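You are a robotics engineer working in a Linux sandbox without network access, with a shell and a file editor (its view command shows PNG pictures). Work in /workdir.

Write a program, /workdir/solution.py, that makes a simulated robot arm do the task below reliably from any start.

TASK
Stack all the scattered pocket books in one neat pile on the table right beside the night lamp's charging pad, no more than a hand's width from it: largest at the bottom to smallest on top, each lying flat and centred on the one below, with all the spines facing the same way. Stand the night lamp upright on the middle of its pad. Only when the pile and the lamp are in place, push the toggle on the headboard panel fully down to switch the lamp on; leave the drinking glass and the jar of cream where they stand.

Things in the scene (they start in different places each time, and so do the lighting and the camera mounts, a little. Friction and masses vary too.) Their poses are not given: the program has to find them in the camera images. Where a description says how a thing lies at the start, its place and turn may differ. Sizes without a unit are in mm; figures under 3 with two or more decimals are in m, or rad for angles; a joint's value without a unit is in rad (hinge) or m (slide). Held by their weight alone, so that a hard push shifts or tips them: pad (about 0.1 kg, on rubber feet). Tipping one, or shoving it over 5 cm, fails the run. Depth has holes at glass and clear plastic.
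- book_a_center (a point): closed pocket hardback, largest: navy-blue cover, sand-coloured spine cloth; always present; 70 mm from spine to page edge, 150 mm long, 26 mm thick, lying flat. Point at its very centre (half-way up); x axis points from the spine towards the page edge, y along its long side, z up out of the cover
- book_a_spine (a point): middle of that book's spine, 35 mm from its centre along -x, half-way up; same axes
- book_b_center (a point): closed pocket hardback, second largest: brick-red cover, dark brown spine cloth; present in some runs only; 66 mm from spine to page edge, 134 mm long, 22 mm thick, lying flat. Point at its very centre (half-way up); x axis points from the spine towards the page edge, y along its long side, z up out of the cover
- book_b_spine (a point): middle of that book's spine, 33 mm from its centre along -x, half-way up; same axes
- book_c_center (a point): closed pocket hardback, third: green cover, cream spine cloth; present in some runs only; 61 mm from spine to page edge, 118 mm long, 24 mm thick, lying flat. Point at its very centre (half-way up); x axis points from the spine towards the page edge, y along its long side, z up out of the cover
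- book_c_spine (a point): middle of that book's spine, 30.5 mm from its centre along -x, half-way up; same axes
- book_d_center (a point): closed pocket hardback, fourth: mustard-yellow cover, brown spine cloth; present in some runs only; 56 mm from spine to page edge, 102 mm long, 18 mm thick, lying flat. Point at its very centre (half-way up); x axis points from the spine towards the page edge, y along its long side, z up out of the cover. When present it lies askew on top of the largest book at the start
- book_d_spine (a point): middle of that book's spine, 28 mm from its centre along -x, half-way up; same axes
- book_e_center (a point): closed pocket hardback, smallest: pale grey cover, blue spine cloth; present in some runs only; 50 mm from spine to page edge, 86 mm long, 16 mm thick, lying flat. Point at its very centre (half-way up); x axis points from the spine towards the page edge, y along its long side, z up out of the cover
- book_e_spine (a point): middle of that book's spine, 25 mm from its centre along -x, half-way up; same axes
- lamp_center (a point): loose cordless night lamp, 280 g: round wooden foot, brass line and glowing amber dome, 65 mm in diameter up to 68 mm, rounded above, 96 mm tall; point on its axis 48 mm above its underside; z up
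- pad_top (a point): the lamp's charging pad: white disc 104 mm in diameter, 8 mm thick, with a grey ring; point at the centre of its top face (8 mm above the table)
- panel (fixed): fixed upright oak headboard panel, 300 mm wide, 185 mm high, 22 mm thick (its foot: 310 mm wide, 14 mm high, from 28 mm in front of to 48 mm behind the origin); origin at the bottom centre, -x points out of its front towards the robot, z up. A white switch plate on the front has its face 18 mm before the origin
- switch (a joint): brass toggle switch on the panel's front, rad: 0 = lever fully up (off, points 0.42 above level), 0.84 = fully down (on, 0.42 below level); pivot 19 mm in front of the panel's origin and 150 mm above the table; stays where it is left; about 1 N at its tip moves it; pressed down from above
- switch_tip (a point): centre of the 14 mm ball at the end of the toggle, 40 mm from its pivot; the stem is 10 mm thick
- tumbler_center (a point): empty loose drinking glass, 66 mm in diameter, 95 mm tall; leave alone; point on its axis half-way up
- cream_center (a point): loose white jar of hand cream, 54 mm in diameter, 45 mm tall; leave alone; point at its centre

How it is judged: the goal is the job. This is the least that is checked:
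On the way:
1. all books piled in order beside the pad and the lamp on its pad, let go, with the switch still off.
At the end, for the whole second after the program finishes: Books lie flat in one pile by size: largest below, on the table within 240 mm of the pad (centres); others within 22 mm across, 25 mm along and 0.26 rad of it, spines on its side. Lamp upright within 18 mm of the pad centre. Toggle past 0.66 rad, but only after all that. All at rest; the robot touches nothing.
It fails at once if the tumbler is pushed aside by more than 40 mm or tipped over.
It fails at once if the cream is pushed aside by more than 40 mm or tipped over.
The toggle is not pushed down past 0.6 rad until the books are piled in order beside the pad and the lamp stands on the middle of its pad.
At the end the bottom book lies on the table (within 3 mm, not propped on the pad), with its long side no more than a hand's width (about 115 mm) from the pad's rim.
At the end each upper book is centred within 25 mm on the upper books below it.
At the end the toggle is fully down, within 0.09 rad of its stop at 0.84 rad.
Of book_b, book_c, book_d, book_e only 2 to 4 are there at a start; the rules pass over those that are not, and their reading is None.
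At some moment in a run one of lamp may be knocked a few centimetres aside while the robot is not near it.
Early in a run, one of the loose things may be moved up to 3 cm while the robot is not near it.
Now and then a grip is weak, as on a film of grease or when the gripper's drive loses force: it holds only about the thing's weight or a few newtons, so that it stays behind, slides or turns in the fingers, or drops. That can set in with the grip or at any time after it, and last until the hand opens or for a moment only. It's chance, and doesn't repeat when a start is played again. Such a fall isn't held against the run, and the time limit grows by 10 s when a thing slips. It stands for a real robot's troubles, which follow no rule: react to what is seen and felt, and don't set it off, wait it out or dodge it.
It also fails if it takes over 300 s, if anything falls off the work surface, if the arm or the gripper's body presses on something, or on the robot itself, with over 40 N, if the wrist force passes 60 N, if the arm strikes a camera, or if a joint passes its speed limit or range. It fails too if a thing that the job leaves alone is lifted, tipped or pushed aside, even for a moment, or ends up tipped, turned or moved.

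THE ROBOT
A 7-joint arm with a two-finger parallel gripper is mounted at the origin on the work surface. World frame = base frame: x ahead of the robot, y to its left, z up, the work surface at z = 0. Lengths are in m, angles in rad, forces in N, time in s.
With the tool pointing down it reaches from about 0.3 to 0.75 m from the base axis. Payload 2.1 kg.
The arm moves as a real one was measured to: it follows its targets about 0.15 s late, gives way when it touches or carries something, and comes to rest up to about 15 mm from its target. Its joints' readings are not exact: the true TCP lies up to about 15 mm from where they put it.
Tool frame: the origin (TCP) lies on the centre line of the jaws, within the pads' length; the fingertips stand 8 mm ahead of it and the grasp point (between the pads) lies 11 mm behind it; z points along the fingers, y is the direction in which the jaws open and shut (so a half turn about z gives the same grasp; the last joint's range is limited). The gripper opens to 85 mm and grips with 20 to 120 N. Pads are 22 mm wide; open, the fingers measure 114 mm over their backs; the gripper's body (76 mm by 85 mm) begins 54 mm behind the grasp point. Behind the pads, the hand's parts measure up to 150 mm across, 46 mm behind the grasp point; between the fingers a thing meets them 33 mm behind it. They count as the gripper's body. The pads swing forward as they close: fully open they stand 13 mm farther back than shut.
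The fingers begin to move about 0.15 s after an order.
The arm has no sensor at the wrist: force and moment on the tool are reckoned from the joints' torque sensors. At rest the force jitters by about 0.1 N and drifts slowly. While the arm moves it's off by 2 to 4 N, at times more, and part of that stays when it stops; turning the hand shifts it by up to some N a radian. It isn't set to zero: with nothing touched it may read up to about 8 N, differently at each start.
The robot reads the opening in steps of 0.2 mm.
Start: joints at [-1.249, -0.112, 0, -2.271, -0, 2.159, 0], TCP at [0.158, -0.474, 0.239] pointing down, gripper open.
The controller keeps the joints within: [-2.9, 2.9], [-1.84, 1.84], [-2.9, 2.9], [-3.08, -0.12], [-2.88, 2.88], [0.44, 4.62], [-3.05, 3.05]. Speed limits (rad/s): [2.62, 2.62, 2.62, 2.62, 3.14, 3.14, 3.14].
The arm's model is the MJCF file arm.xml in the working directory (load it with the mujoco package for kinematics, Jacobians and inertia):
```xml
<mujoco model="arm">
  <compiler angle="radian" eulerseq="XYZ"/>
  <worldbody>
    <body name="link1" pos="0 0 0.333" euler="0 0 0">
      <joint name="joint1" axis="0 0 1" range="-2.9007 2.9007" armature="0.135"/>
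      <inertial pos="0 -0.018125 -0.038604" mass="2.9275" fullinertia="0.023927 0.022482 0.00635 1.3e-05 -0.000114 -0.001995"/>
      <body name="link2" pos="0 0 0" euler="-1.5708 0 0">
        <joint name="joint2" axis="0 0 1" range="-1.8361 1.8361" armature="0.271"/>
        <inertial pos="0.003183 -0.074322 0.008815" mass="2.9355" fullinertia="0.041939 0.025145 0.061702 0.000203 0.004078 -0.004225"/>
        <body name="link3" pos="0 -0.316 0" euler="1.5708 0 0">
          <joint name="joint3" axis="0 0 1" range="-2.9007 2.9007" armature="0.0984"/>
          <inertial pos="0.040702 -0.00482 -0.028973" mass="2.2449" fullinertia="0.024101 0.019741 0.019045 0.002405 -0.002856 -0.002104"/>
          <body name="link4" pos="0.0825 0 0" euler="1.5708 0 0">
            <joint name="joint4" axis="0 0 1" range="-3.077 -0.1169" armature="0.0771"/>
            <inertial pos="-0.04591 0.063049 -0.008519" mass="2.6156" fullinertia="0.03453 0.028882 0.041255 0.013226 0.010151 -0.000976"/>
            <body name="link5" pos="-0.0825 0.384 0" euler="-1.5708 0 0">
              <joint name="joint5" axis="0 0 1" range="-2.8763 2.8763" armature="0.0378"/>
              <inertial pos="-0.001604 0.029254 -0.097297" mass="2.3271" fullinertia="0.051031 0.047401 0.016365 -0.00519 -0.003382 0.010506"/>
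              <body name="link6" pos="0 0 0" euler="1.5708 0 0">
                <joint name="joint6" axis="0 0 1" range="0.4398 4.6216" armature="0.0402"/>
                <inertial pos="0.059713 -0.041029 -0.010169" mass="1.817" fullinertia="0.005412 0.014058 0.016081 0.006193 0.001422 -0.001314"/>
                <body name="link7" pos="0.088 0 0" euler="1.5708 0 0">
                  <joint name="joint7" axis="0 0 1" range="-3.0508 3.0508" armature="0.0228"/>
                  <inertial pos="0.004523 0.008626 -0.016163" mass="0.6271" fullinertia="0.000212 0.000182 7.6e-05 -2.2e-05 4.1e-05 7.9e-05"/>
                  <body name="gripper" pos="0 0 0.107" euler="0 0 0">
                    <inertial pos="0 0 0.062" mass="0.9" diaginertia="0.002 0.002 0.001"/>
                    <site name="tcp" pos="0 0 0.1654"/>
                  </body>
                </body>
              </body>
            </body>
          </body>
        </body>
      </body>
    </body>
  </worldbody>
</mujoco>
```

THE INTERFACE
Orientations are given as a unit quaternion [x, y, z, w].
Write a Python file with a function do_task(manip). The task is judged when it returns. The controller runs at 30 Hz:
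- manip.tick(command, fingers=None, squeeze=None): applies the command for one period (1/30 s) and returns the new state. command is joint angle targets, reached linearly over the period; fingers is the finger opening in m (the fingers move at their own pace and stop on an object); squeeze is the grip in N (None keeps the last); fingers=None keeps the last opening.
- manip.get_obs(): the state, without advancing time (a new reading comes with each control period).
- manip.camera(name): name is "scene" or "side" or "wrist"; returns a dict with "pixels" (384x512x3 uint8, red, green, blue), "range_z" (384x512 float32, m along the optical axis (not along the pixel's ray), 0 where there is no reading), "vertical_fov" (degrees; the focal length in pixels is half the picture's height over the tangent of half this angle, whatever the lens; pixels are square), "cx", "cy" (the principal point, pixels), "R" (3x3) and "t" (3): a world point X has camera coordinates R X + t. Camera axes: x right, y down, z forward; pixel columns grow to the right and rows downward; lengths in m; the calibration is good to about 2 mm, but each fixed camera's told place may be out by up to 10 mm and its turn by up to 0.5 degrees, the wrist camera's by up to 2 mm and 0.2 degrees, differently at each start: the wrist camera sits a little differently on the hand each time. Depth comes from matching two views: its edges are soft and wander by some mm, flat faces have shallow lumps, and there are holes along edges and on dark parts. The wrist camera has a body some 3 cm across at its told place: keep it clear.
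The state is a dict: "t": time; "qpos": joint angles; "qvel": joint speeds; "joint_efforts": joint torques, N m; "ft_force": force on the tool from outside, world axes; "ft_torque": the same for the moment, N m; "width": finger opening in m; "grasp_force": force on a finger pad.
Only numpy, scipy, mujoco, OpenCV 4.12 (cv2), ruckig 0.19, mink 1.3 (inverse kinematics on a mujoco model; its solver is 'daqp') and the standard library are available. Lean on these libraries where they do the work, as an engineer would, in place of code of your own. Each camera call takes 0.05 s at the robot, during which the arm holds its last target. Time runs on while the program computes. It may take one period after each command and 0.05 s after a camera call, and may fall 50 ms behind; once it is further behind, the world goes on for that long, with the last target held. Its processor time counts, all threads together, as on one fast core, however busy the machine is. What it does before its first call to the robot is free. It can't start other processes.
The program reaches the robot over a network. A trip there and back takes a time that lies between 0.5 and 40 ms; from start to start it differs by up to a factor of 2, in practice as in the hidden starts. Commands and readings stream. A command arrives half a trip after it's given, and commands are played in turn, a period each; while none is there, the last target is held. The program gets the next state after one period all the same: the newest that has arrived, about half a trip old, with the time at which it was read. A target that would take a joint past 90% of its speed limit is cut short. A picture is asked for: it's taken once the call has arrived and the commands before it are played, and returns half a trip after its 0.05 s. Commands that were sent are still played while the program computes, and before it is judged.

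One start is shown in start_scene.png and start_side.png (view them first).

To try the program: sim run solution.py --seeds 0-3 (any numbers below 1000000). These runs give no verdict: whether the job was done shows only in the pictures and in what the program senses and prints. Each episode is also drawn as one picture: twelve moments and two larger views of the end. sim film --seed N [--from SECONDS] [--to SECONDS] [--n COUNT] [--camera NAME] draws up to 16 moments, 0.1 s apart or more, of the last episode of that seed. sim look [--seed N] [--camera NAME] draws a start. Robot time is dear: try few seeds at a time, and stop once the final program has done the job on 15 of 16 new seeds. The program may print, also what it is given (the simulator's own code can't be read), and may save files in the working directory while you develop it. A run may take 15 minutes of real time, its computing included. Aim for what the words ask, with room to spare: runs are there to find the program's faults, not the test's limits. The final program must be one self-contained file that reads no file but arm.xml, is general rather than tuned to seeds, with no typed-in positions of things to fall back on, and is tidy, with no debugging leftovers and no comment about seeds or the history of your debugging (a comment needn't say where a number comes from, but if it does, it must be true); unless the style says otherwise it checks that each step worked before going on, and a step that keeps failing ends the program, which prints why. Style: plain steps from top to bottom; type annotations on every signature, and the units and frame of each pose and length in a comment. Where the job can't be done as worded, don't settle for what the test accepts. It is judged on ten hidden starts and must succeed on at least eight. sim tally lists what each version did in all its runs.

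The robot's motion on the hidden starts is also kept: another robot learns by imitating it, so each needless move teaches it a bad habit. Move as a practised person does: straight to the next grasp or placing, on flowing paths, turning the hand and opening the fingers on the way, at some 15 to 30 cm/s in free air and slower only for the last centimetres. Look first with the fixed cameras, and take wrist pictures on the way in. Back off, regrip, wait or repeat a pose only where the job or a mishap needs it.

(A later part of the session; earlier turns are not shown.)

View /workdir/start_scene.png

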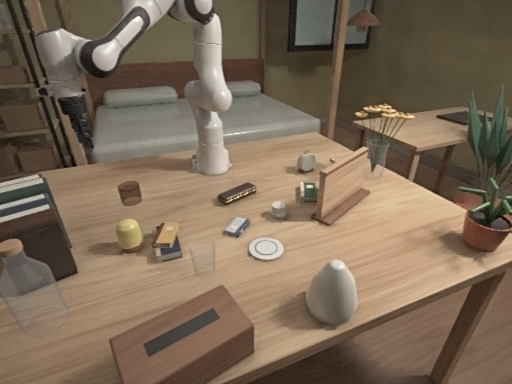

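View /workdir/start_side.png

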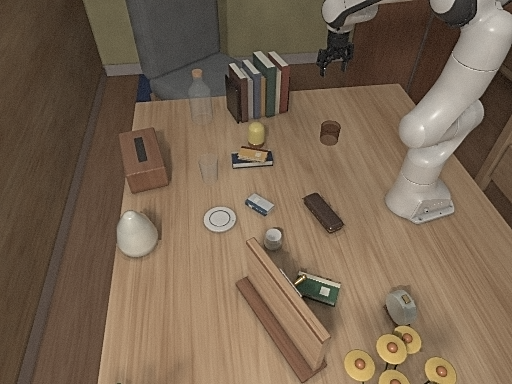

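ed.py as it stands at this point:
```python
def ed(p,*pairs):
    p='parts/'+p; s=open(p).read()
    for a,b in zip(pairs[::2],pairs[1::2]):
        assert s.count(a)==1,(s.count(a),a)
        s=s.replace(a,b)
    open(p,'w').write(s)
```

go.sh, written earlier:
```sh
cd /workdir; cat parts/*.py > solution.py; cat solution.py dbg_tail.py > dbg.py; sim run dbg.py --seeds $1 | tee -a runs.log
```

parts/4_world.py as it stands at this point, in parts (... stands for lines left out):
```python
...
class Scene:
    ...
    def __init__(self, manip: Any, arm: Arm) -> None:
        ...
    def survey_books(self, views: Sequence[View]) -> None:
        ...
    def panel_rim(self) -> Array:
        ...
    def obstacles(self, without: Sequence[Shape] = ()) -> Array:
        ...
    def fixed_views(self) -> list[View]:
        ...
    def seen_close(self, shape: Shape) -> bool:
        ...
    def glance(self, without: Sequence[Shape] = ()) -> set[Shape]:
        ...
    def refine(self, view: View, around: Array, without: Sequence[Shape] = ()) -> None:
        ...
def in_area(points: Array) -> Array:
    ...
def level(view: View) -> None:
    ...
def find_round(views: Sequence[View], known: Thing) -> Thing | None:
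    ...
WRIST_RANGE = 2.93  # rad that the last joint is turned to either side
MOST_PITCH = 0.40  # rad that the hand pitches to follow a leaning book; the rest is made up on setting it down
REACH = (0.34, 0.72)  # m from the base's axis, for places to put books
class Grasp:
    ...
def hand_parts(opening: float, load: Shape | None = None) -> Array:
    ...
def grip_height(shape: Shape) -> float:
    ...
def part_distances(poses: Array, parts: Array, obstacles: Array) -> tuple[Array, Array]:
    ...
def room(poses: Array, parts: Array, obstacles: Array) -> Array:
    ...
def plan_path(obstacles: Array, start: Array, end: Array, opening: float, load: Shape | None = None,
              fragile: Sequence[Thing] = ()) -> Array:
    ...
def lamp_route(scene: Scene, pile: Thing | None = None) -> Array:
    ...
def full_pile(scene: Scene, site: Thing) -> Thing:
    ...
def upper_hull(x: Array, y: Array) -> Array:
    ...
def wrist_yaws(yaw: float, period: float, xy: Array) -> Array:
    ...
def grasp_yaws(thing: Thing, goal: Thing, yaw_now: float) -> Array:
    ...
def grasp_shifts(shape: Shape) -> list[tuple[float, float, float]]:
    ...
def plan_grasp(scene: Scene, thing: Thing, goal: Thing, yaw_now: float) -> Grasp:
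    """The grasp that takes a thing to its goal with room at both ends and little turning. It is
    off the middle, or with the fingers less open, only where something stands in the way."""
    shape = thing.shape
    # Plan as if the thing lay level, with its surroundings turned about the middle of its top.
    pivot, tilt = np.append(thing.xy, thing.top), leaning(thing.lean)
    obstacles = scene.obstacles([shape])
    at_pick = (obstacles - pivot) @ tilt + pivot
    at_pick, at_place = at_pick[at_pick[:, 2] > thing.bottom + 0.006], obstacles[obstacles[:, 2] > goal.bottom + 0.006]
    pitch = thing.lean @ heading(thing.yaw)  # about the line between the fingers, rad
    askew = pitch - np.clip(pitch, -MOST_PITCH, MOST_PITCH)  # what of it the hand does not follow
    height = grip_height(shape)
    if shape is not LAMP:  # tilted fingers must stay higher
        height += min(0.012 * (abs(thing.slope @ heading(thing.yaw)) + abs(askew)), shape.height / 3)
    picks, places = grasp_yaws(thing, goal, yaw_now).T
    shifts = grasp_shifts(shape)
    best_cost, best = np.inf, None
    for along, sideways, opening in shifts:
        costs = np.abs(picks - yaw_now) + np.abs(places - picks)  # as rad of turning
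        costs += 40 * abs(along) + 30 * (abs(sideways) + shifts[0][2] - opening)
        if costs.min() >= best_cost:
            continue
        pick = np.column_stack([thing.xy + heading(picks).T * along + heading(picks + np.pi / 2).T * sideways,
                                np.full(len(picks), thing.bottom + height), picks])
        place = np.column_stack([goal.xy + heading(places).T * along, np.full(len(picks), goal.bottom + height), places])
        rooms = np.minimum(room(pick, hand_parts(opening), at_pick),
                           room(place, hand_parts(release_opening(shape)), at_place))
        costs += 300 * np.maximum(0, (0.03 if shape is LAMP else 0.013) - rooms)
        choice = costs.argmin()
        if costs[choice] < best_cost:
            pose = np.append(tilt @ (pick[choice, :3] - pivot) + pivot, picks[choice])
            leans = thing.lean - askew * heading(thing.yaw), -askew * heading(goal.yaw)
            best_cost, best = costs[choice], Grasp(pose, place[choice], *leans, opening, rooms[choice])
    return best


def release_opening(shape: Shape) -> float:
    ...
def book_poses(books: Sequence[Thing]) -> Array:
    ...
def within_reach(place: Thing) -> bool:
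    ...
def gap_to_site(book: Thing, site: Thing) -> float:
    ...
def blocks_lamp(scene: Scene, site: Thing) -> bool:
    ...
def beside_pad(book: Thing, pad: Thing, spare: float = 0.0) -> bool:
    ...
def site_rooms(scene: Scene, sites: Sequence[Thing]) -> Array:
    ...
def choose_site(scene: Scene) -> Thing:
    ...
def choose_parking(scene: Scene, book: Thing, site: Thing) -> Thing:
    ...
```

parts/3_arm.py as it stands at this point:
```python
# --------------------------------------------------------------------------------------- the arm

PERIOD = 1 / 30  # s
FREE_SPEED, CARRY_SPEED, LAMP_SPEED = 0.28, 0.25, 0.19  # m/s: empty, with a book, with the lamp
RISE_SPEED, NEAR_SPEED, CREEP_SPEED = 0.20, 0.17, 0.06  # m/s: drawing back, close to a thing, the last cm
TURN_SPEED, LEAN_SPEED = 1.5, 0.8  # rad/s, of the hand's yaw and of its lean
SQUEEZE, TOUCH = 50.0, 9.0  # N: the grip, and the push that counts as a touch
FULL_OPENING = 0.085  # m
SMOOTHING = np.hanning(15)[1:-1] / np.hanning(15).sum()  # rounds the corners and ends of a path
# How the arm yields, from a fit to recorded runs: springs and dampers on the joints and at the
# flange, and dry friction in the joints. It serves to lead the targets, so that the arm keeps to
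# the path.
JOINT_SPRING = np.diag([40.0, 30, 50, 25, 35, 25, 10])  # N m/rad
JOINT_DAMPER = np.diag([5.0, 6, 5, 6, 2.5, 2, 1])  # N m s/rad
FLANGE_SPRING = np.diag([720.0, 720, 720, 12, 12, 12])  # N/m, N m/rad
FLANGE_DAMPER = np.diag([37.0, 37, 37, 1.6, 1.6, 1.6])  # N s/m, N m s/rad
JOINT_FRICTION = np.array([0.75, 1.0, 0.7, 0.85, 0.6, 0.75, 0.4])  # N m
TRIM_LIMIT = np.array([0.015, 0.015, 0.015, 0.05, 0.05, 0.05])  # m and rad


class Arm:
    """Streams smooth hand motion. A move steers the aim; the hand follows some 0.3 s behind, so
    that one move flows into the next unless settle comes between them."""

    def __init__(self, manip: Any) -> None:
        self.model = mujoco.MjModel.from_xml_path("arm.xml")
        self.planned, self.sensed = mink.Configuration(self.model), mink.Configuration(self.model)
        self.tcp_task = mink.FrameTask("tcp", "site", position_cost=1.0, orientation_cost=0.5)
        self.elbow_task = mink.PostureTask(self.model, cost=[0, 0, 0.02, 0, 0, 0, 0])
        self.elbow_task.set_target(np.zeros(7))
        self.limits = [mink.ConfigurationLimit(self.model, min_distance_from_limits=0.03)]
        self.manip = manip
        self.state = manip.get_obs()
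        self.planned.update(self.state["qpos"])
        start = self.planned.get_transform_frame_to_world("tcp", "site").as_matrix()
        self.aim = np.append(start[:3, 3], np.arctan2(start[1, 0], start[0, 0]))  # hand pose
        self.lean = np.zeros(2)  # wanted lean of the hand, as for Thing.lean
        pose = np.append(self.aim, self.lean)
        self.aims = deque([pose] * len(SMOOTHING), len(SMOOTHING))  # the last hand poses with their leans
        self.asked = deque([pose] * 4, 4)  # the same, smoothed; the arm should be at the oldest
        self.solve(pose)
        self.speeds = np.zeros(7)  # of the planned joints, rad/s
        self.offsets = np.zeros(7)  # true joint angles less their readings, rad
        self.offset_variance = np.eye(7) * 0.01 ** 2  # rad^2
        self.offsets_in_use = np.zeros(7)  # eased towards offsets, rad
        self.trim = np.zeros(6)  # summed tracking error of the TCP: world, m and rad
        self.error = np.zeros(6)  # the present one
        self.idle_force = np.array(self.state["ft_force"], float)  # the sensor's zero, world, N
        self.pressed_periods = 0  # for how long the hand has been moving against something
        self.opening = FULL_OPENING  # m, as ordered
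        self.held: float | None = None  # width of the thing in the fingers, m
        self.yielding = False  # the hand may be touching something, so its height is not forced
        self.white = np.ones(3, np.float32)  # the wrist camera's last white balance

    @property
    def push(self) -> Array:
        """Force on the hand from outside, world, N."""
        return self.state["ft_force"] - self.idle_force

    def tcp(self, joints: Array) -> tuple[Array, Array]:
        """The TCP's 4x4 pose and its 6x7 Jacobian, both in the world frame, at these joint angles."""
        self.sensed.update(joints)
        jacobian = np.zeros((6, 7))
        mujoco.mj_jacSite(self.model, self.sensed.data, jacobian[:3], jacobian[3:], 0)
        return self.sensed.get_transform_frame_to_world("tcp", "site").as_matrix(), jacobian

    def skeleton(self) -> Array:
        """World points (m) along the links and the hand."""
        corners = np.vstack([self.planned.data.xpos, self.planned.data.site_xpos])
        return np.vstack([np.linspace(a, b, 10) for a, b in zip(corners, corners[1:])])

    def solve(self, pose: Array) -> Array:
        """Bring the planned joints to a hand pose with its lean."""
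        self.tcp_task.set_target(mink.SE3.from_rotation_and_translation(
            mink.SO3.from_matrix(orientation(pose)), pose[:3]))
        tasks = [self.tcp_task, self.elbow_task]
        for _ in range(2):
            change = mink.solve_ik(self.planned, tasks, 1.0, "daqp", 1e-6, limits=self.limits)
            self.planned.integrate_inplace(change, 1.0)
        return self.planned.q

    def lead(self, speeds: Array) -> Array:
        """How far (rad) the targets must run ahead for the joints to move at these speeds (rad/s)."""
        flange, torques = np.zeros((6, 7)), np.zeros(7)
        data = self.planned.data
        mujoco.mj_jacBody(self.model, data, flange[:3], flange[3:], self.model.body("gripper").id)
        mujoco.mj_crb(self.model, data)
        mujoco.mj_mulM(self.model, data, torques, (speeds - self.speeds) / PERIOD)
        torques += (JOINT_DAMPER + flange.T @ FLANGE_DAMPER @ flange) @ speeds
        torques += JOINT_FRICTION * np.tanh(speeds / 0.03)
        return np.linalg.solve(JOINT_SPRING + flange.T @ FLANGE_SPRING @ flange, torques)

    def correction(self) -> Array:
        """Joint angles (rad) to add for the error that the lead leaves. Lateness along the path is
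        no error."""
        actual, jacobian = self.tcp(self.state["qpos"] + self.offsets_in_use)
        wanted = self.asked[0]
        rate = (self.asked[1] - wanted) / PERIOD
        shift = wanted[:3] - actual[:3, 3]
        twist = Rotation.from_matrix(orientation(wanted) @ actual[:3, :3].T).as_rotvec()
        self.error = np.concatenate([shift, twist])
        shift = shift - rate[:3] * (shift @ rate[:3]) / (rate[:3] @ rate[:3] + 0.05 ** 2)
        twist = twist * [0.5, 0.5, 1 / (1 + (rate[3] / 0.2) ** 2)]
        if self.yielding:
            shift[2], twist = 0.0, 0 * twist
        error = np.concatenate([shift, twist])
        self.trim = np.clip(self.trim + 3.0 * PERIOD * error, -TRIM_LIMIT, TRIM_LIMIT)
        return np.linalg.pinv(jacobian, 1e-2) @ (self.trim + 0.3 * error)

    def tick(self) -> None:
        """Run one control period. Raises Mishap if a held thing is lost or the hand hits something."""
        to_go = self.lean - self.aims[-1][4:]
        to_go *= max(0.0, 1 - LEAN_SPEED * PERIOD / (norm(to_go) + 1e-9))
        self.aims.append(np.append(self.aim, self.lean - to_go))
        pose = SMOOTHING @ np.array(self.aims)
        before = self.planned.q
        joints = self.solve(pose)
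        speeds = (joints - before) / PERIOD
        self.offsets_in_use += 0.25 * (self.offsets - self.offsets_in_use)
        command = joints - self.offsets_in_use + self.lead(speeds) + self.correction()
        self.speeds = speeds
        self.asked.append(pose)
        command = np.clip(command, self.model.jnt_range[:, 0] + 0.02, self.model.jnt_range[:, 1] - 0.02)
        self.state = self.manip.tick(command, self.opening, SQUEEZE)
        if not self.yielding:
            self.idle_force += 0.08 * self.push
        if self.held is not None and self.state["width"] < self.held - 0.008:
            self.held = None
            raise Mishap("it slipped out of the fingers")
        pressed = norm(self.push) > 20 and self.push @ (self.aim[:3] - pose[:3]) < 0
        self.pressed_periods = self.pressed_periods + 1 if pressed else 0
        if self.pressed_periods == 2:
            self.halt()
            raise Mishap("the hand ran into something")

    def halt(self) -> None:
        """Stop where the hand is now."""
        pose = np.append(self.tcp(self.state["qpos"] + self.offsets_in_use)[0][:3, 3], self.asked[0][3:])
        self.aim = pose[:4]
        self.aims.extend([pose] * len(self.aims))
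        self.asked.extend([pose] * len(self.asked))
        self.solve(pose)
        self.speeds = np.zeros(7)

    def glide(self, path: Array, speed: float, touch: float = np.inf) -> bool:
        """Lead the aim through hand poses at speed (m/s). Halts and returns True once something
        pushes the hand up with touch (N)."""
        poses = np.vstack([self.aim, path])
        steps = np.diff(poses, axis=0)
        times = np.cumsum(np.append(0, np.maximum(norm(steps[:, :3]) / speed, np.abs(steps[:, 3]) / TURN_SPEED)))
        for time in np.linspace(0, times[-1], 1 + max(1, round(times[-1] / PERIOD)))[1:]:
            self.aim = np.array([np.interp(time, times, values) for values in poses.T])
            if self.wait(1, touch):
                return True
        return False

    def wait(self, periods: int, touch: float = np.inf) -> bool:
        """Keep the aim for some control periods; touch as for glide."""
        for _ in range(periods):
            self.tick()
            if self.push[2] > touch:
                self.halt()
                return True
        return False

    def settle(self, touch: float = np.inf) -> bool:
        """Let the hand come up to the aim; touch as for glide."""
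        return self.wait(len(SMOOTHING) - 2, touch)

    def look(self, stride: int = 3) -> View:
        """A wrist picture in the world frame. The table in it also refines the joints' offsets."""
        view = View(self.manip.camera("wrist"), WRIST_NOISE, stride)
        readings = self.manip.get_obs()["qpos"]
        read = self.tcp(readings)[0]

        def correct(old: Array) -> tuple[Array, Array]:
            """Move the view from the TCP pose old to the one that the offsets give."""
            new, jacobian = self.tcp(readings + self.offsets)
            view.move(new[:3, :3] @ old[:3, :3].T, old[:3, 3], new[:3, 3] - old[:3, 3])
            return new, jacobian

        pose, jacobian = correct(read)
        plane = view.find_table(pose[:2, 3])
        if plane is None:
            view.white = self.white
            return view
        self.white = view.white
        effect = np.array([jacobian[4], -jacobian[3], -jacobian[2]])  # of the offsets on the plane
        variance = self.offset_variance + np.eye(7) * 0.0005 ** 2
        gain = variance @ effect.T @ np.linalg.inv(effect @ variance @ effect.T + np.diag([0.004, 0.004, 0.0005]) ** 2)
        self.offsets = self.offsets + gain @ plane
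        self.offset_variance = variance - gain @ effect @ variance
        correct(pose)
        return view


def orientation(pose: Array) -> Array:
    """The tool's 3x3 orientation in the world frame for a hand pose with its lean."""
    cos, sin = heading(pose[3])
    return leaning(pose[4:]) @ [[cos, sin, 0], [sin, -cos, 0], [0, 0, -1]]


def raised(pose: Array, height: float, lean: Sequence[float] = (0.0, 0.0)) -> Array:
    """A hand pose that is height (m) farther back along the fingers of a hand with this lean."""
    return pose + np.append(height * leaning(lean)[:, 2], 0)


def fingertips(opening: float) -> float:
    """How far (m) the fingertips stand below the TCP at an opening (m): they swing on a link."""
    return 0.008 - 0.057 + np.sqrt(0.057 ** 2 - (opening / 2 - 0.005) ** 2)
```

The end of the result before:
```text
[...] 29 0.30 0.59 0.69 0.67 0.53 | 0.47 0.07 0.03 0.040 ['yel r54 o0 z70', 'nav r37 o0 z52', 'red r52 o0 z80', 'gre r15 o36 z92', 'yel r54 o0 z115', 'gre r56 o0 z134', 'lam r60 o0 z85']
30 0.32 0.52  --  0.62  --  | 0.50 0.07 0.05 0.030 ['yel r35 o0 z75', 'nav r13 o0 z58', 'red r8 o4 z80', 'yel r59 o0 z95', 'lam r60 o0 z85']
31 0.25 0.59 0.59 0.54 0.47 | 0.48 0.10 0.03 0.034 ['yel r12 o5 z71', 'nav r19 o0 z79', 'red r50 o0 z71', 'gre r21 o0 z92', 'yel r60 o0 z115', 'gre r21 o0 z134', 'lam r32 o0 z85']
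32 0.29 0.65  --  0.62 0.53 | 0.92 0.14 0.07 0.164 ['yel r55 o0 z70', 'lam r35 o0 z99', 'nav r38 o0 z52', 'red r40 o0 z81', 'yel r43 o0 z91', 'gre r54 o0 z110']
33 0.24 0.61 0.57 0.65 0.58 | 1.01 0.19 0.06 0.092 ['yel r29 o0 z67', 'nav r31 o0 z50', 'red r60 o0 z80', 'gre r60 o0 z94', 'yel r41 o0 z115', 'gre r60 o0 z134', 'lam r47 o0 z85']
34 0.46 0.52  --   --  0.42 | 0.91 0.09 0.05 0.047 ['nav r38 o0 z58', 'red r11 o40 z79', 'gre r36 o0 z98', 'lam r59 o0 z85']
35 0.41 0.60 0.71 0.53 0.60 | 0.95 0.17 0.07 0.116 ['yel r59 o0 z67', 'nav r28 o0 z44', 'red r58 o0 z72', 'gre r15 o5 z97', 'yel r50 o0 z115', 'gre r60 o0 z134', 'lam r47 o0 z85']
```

```bash
cd /workdir; python - <<'E'
from ed import ed
ed('4_world.py','''        place = np.column_stack([goal.xy + heading(places).T * along, np.full(len(picks), goal.bottom + height), places])
''','''        place = np.column_stack([goal.xy + heading(places).T * along,
                                 np.full(len(picks), goal.bottom + height), places])
''')
ed('3_arm.py','''    def __init__(self, manip: Any) -> None:
''','''    def __init__(self, manip: Any) -> None:
        """Take over the arm where it stands."""
''')
E
bash go.sh 100-103
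```

```text
seed 100: ran (34.05 s, 0.63 s of it while the program computed)
  peaks (forces smoothed over 0.04 s; joint_speed as a share of its limit): {'wrist_N': 13.97, 'joint_speed': 0.46}
  printed:
    done: the books are piled, the lamp is on its pad and the toggle is down
      0.5 next_goal --> navy b (549,66) z26.0 y-36.0 s0.00
      3.2 sight navy b (450,100) z26.0 y76.0 s0.86 d(-8,-2,0.0) 1.0deg
      4.7 grip w68.9 F58 room38 off0 err[-1  0  0  3  1  3]
      7.0 carry push[-1.6 -0.1  1.8] err[  1   0  -1   6  -5 -10]
      8.0 sight navy b (548,68) z26.0 y-35.0 s0.88 d(-1,2,0.0) 1.0deg
      8.0 next_goal --> red bo (548,68) z48.0 y-35.0 s0.00
      9.6 sight red bo (410,-263) z22.0 y-89.0 s0.88 d(-7,-5,0.0) 1.0deg
     11.0 grip w64.6 F56 room60 off0 err[ 0  0 -1 -3  2 -5]
     13.5 carry push[-2.7 -2.2  4.2] err[ 0  1 -2  1 -4 15]
     14.5 sight red bo (547,68) z47.9 y-36.0 s0.88 d(-1,0,-0.1) -1.0deg
     14.5 next_goal --> grey b (548,68) z64.0 y-35.0 s0.00
     15.5 sight grey b (460,-100) z16.0 y-65.0 s0.89 d(-7,-1,0.0) -2.0deg
     16.8 grip w48.2 F51 room60 off0 err[-1  1 -2  0  1 -6]
     18.6 carry push[-2.1 -1.9  4.9] err[-1  1 -3  1 -4 16]
     19.6 sight grey b (547,69) z63.9 y-36.0 s0.94 d(-0,0,-0.1) -1.0deg
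     19.6 next_goal --> lamp (656,-23) z104.0 y0.0 s0.00
     21.5 sight lamp (561,-374) z97.1 y0.0 s0.99 d(30,3,2.8) 0.0deg
     23.0 grip w63.0 F55 room60 off0 err[-1  0 -1  0  2  0]
     25.9 carry push[-10.9   3.   32.1] err[-1 -1  0 -1 -6 -1]
     26.9 sight lamp (656,-22) z105.4 y0.0 s0.99 d(-0,1,1.4) 0.0deg
     26.9 next_goal --> None
     29.2 find_ball [554.7 381.3 163.2] exp [564. 384.]
     29.9 next_goal --> None
     31.7 find_ball [557.1 383.1 134. ] exp [564. 384.]
     32.2 next_goal --> None
    offsets [  0.   8.   2.  -9.   7. -11.  -0.] t 32.2333
    END moved [('glass', [0.0, 0.0]), ('jar o', [-4.0, 2.0]), ('pad', [2.0, -2.0])] lamp-pad [-4. -1.]
    key 954598
seed 101: ran (6.55 s, 0.27 s of it while the program computed)
  peaks (forces smoothed over 0.04 s; joint_speed as a share of its limit): {'wrist_N': 2.47, 'joint_speed': 0.35}
  printed:
    yellow book: it is not where it was seen
    giving up: the yellow book is not to be found in a pose in which it can be gripped
      0.5 next_goal --> yellow (504,-33) z18.0 y-72.1 s0.00
      4.0 sight None
      4.9 sight None
    offsets [  0.   9.   2.  -6.   8. -12.  -0.] t 5.0833
    END moved [('glass', [0.0, 0.0]), ('jar o', [0.0, 0.0]), ('pad', [2.0, 0.0])] lamp-pad [-139. -361.]
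    key 564650
seed 102: ran (39.99 s, 0.49 s of it while the program computed)
  peaks (forces smoothed over 0.04 s; joint_speed as a share of its limit): {'wrist_N': 12.98, 'joint_speed': 0.62}
  printed:
    grey book: there is no room for the hand
    grey book: there is no room for the hand
    grey book: there is no room for the hand
    grey book: there is no room for the hand
    grey book: there is no room for the hand
    grey book: there is no room for the hand
    giving up: the grey book could not be moved: there is no room for the hand
      0.6 next_goal --> yellow (453,-40) z18.0 y16.5 s0.00
      2.0 sight yellow (371,-266) z43.7 y80.0 s0.87 d(-7,-1,-0.8) -1.0deg
      3.3 grip w54.6 F53 room60 off0 err[-1  1 -1  2  1 -1]
      5.2 carry push[-4.1  0.6 11.9] err[ 1  2  1  2 -5 20]
      6.2 sight yellow (449,-41) z18.0 y15.0 s0.86 d(-4,-1,0.0) -1.5deg
      6.2 next_goal --> navy b (673,-73) z26.0 y312.0 s0.00
      7.3 sight navy b (356,-255) z26.0 y80.0 s0.87 d(-7,7,0.0) -175.0deg
      8.8 grip w68.9 F58 room24 off0 err[ 0  0 -1  2  1 -1]
     11.6 carry push[-1.4 -0.6  4.1] err[ 1  0 -3  1 -4  8]
     12.6 sight navy b (672,-70) z26.0 y-48.0 s0.88 d(-1,3,0.0) -0.0deg
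     12.6 next_goal --> red bo (672,-70) z48.0 y-48.0 s0.00
     13.8 sight red bo (498,134) z22.0 y-42.0 s0.84 d(1,6,0.0) 0.0deg
     15.2 grip w64.7 F55 room15 off0 err[ 0  0 -2  0  1 -3]
     17.2 carry push[-8.5  0.8 17.2] err[ 0 -1  2 -2 -6  0]
     18.1 sight red bo (672,-67) z47.9 y-48.0 s0.86 d(-0,3,-0.1) 0.0deg
     18.1 next_goal --> green  (672,-70) z72.0 y-48.0 s0.00
     19.1 sight green  (507,-140) z24.0 y111.0 s0.87 d(1,1,0.0) 0.0deg
     20.5 grip w59.8 F55 room9 off5 err[-1  0 -1 -3 -1  3]
     23.9 carry push[-2.2 -0.6  5.2] err[  0   1  -6  -4  -5 -20]
     24.8 sight green  (673,-71) z71.9 y-47.0 s0.88 d(0,-1,-0.1) 1.0deg
     24.8 next_goal --> yellow (672,-70) z90.0 y-48.0 s0.00
     25.9 sight yellow (456,-44) z18.0 y15.0 s0.78 d(6,-3,0.0) 0.0deg
     27.3 grip w54.5 F53 room60 off0 err[ 0  1 -2  0  0  8]
     29.0 carry push[-6.5  0.2 31.9] err[ 0  0  3  2 -3  3]
     29.9 sight yellow (673,-71) z89.9 y-47.0 s0.84 d(0,-1,-0.1) 1.0deg
     29.9 next_goal --> grey b (672,-70) z106.0 y-48.0 s0.00
     31.8 sight grey b (481,354) z16.0 y-148.0 s0.90 d(-2,7,-0.9) -1.0deg
     32.8 sight grey b (480,354) z16.0 y-148.0 s0.90 d(1,10,0.0) 0.0deg
     32.8 next_goal --> grey b (672,-70) z106.0 y-48.0 s0.00
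     33.1 sight grey b (481,354) z16.0 y-148.0 s0.90 d(0,-1,0.0) -0.0deg
     34.1 sight grey b (480,354) z16.0 y-148.0 s0.90 d(4,3,0.0) 0.0deg
     34.1 next_goal --> grey b (672,-70) z106.0 y-48.0 s0.00
     34.4 sight grey b (481,354) z16.0 y-148.0 s0.90 d(1,-0,0.0) 0.0deg
     35.4 sight grey b (480,354) z16.0 y-148.0 s0.89 d(4,3,0.0) 0.0deg
     35.4 next_goal --> grey b (672,-70) z106.0 y-48.0 s0.00
     35.7 sight grey b (480,354) z16.0 y-148.0 s0.90 d(0,0,0.0) -0.0deg
     36.7 sight grey b (480,355) z16.0 y-148.0 s0.90 d(5,3,0.0) 0.0deg
     36.7 next_goal --> grey b (672,-70) z106.0 y-48.0 s0.00
     37.0 sight grey b (481,354) z16.0 y-148.0 s0.91 d(0,-1,0.0) 0.0deg
     38.0 sight grey b (481,354) z16.0 y-148.0 s0.89 d(4,2,0.0) 0.0deg
     38.0 next_goal --> grey b (672,-70) z106.0 y-48.0 s0.00
     38.3 sight grey b (480,355) z16.0 y-148.0 s0.89 d(-1,1,0.0) 0.0deg
    offsets [  0.   9.   2.  -3.   7. -16.  -0.] t 38.3333
    END moved [('glass', [-1.0, 0.0]), ('jar o', [-4.0, -4.0]), ('pad', [0.0, 0.0])] lamp-pad [ -92. -423.]
    key 21680
seed 103: ran (37.88 s, 0.64 s of it while the program computed)
  peaks (forces smoothed over 0.04 s; joint_speed as a share of its limit): {'wrist_N': 14.72, 'joint_speed': 0.61}
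  printed:
    done: the books are piled, the lamp is on its pad and the toggle is down
      0.5 next_goal --> yellow (377,106) z18.0 y19.5 s0.00
      2.8 sight yellow (506,-17) z44.0 y40.0 s0.86 d(4,2,1.6) 1.0deg
      4.2 grip w54.5 F53 room39 off0 err[ 0  0 -2  4  3  2]
      5.8 carry push[-9.7 -1.6 17.5] err[-1  0  0  3 -3 -3]
      6.7 sight yellow (379,105) z18.0 y19.0 s0.87 d(2,-1,0.0) -0.5deg
      6.7 next_goal --> navy b (517,77) z26.0 y0.0 s0.00
      8.1 sight navy b (488,-17) z26.0 y107.0 s0.88 d(1,-1,0.0) -1.0deg
      9.6 grip w68.7 F58 room37 off0 err[ 0  0 -1  2  1  8]
     11.7 carry push[-7.3 -3.1 13.3] err[ 1  0  0  0 -6 -3]
     12.7 sight navy b (516,76) z26.0 y1.0 s0.90 d(-1,-1,0.0) 1.0deg
     12.7 next_goal --> yellow (516,76) z44.0 y1.0 s0.00
     13.5 sight yellow (379,105) z18.0 y19.0 s0.85 d(0,0,0.0) -0.0deg
     14.8 grip w54.5 F53 room37 off0 err[-1  0 -2 -1 -1 -1]
     16.3 carry push[-6.5 -1.7 10.8] err[ 1  0  2 -2 -5 19]
     17.2 sight yellow (514,77) z44.0 y0.0 s0.89 d(-1,1,-0.0) -1.0deg
     17.2 next_goal --> grey b (516,76) z60.0 y1.0 s0.00
     19.0 sight grey b (321,343) z16.0 y-50.0 s0.90 d(8,2,0.0) 1.0deg
     20.3 grip w48.3 F52 room25 off0 err[ 0  0 -2 -1  1  1]
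     22.6 carry push[-7.2 -1.8 13. ] err[ 0 -1  1  0 -5  0]
     23.4 sight grey b (516,78) z59.9 y0.0 s0.93 d(-0,1,-0.1) -1.0deg
     23.4 next_goal --> lamp (683,48) z104.0 y0.0 s0.00
     25.3 sight lamp (586,-329) z97.3 y0.0 s0.99 d(3,-0,1.6) 0.0deg
     26.7 grip w63.0 F55 room60 off0 err[ 0  1 -1  1  2 -4]
     30.0 carry push[-2.6 -0.2  4.9] err[ 0  0 -4  2 -4  2]
     31.1 sight lamp (682,48) z105.7 y0.0 s0.99 d(-0,-0,1.7) 0.0deg
     31.1 next_goal --> None
     33.1 find_ball [464.2 374.9 163.7] exp [462. 375.]
     33.8 next_goal --> None
     35.5 find_ball [465.3 376.  133.8] exp [462. 375.]
     36.0 next_goal --> None
    offsets [  0.   9.  -1.  -6.   8. -13.  -0.] t 36.0417
    END moved [('glass', [0.0, 0.0]), ('jar o', [0.0, -2.0]), ('pad', [0.0, 0.0])] lamp-pad [-3. -4.]
    key 808654
seed 100 drawn, picture: /workdir/pics/film_54_100.png
seed 101 drawn, picture: /workdir/pics/film_54_101.png
seed 102 drawn, picture: /workdir/pics/film_54_102.png
seed 103 drawn, picture: /workdir/pics/film_54_103.png
4 run
```

View /workdir/pics/film_54_101.png

View /workdir/pics/film_54_102.png

```bash
cd /workdir; cat pv.py; ls *.py
```

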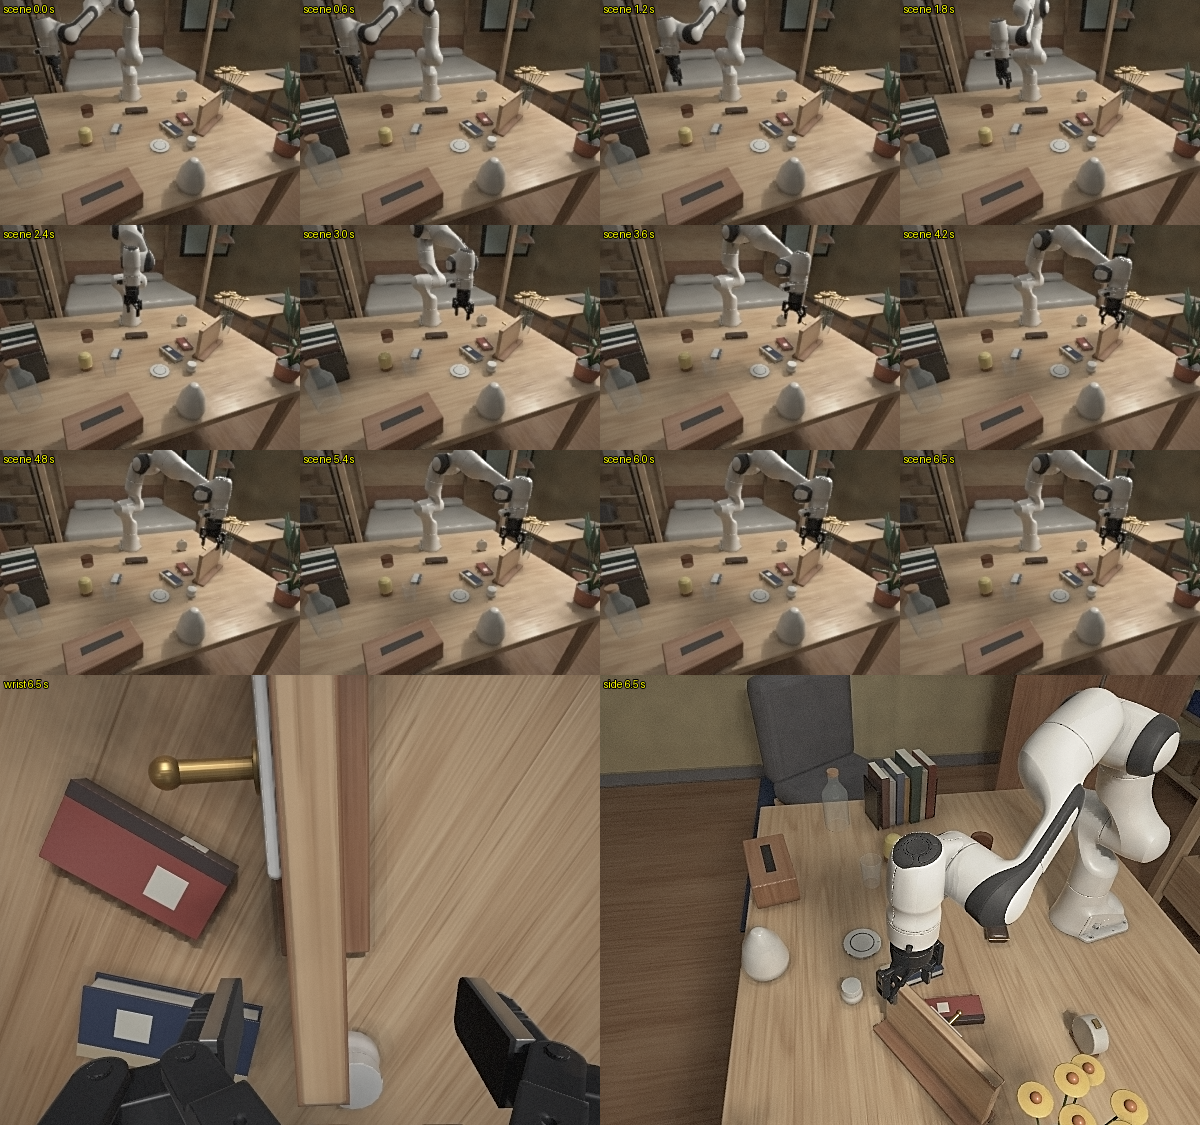

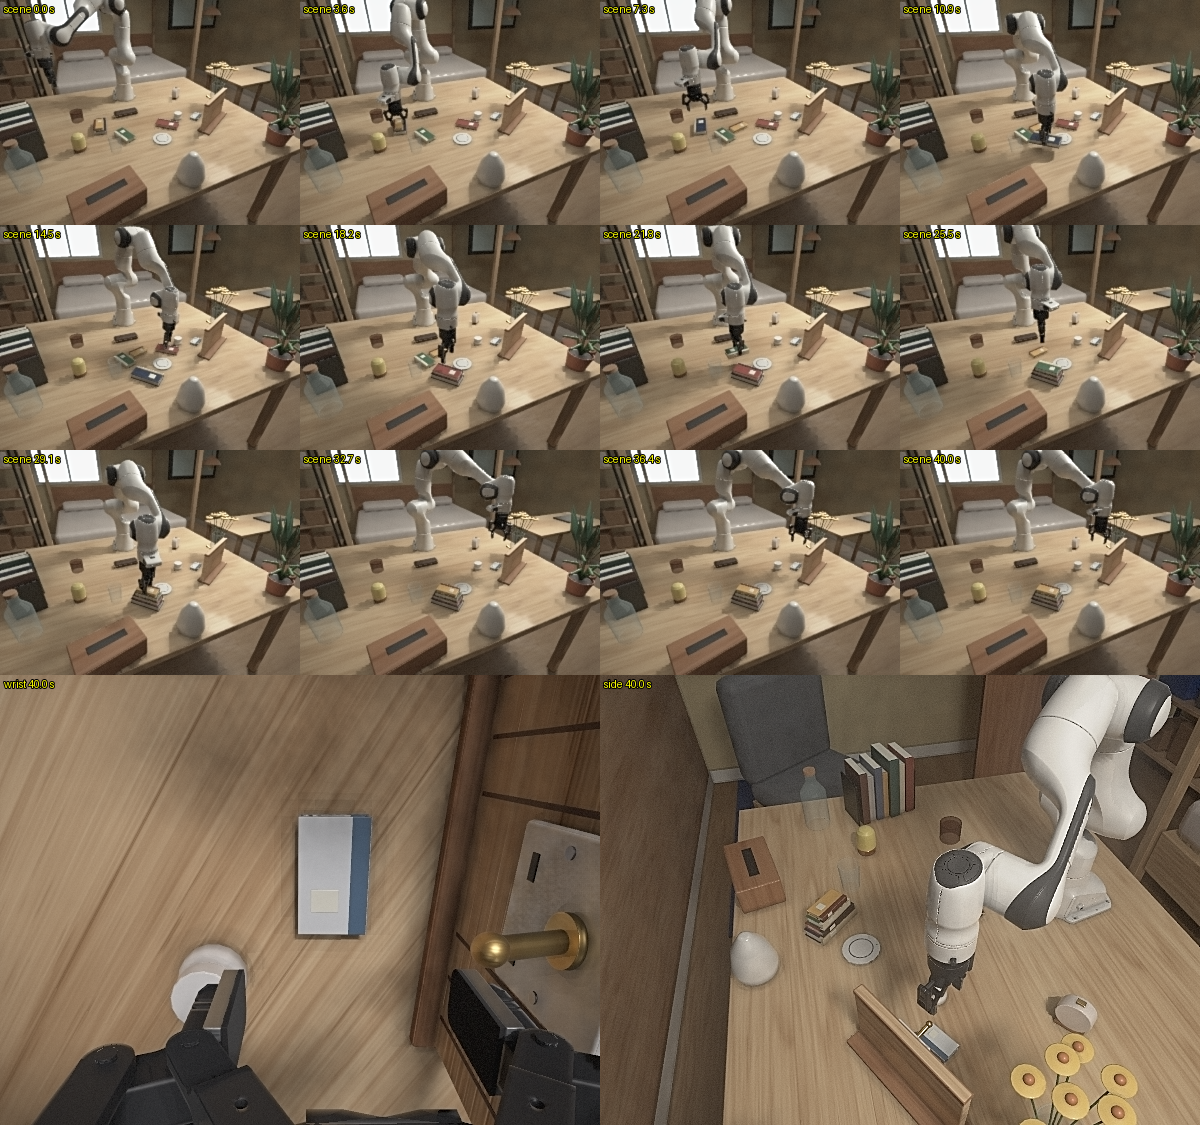

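```text
import pickle,sys,numpy as np,cv2
def load(k):
    log,pics=pickle.load(open(f'data/run_{k}.pkl','rb'))
    return log,[(n,t,dict(c,pixels=cv2.imdecode(c['pixels'],1),range_z=(cv2.imdecode(c['range_z'],-1)/2e4).astype(np.float32)),q,o) for n,t,c,q,o in pics]
if __name__=='__main__':
    I=[]
    for a in sys.argv[1:]:
        k,n,t=a.split(':'); _,P=load(k); c=min((p for p in P if p[0]==n),key=lambda p:abs(p[1]-float(t)))
        im=c[2]['pixels'][...,::-1].copy(); cv2.putText(im,'%s %.1f'%(k,c[1]),(5,15),0,.5,(0,255,255)); I.append(im)
    while len(I)%3: I.append(0*I[0])
    cv2.imwrite('m.png',np.vstack([np.hstack(I[i:i+3]) for i in range(0,len(I),3)]))
an1.py
an2.py
cap.py
col.py
dbg.py
dbg_tail.py
drop.py
drop_tail.py
ed.py
exp1.py
lg.py
plant.py
pv.py
solution.py
sp.py
t3.py
t4.py
tc.py
tp.py
tv.py
tv2.py
v2.py
viz.py
```

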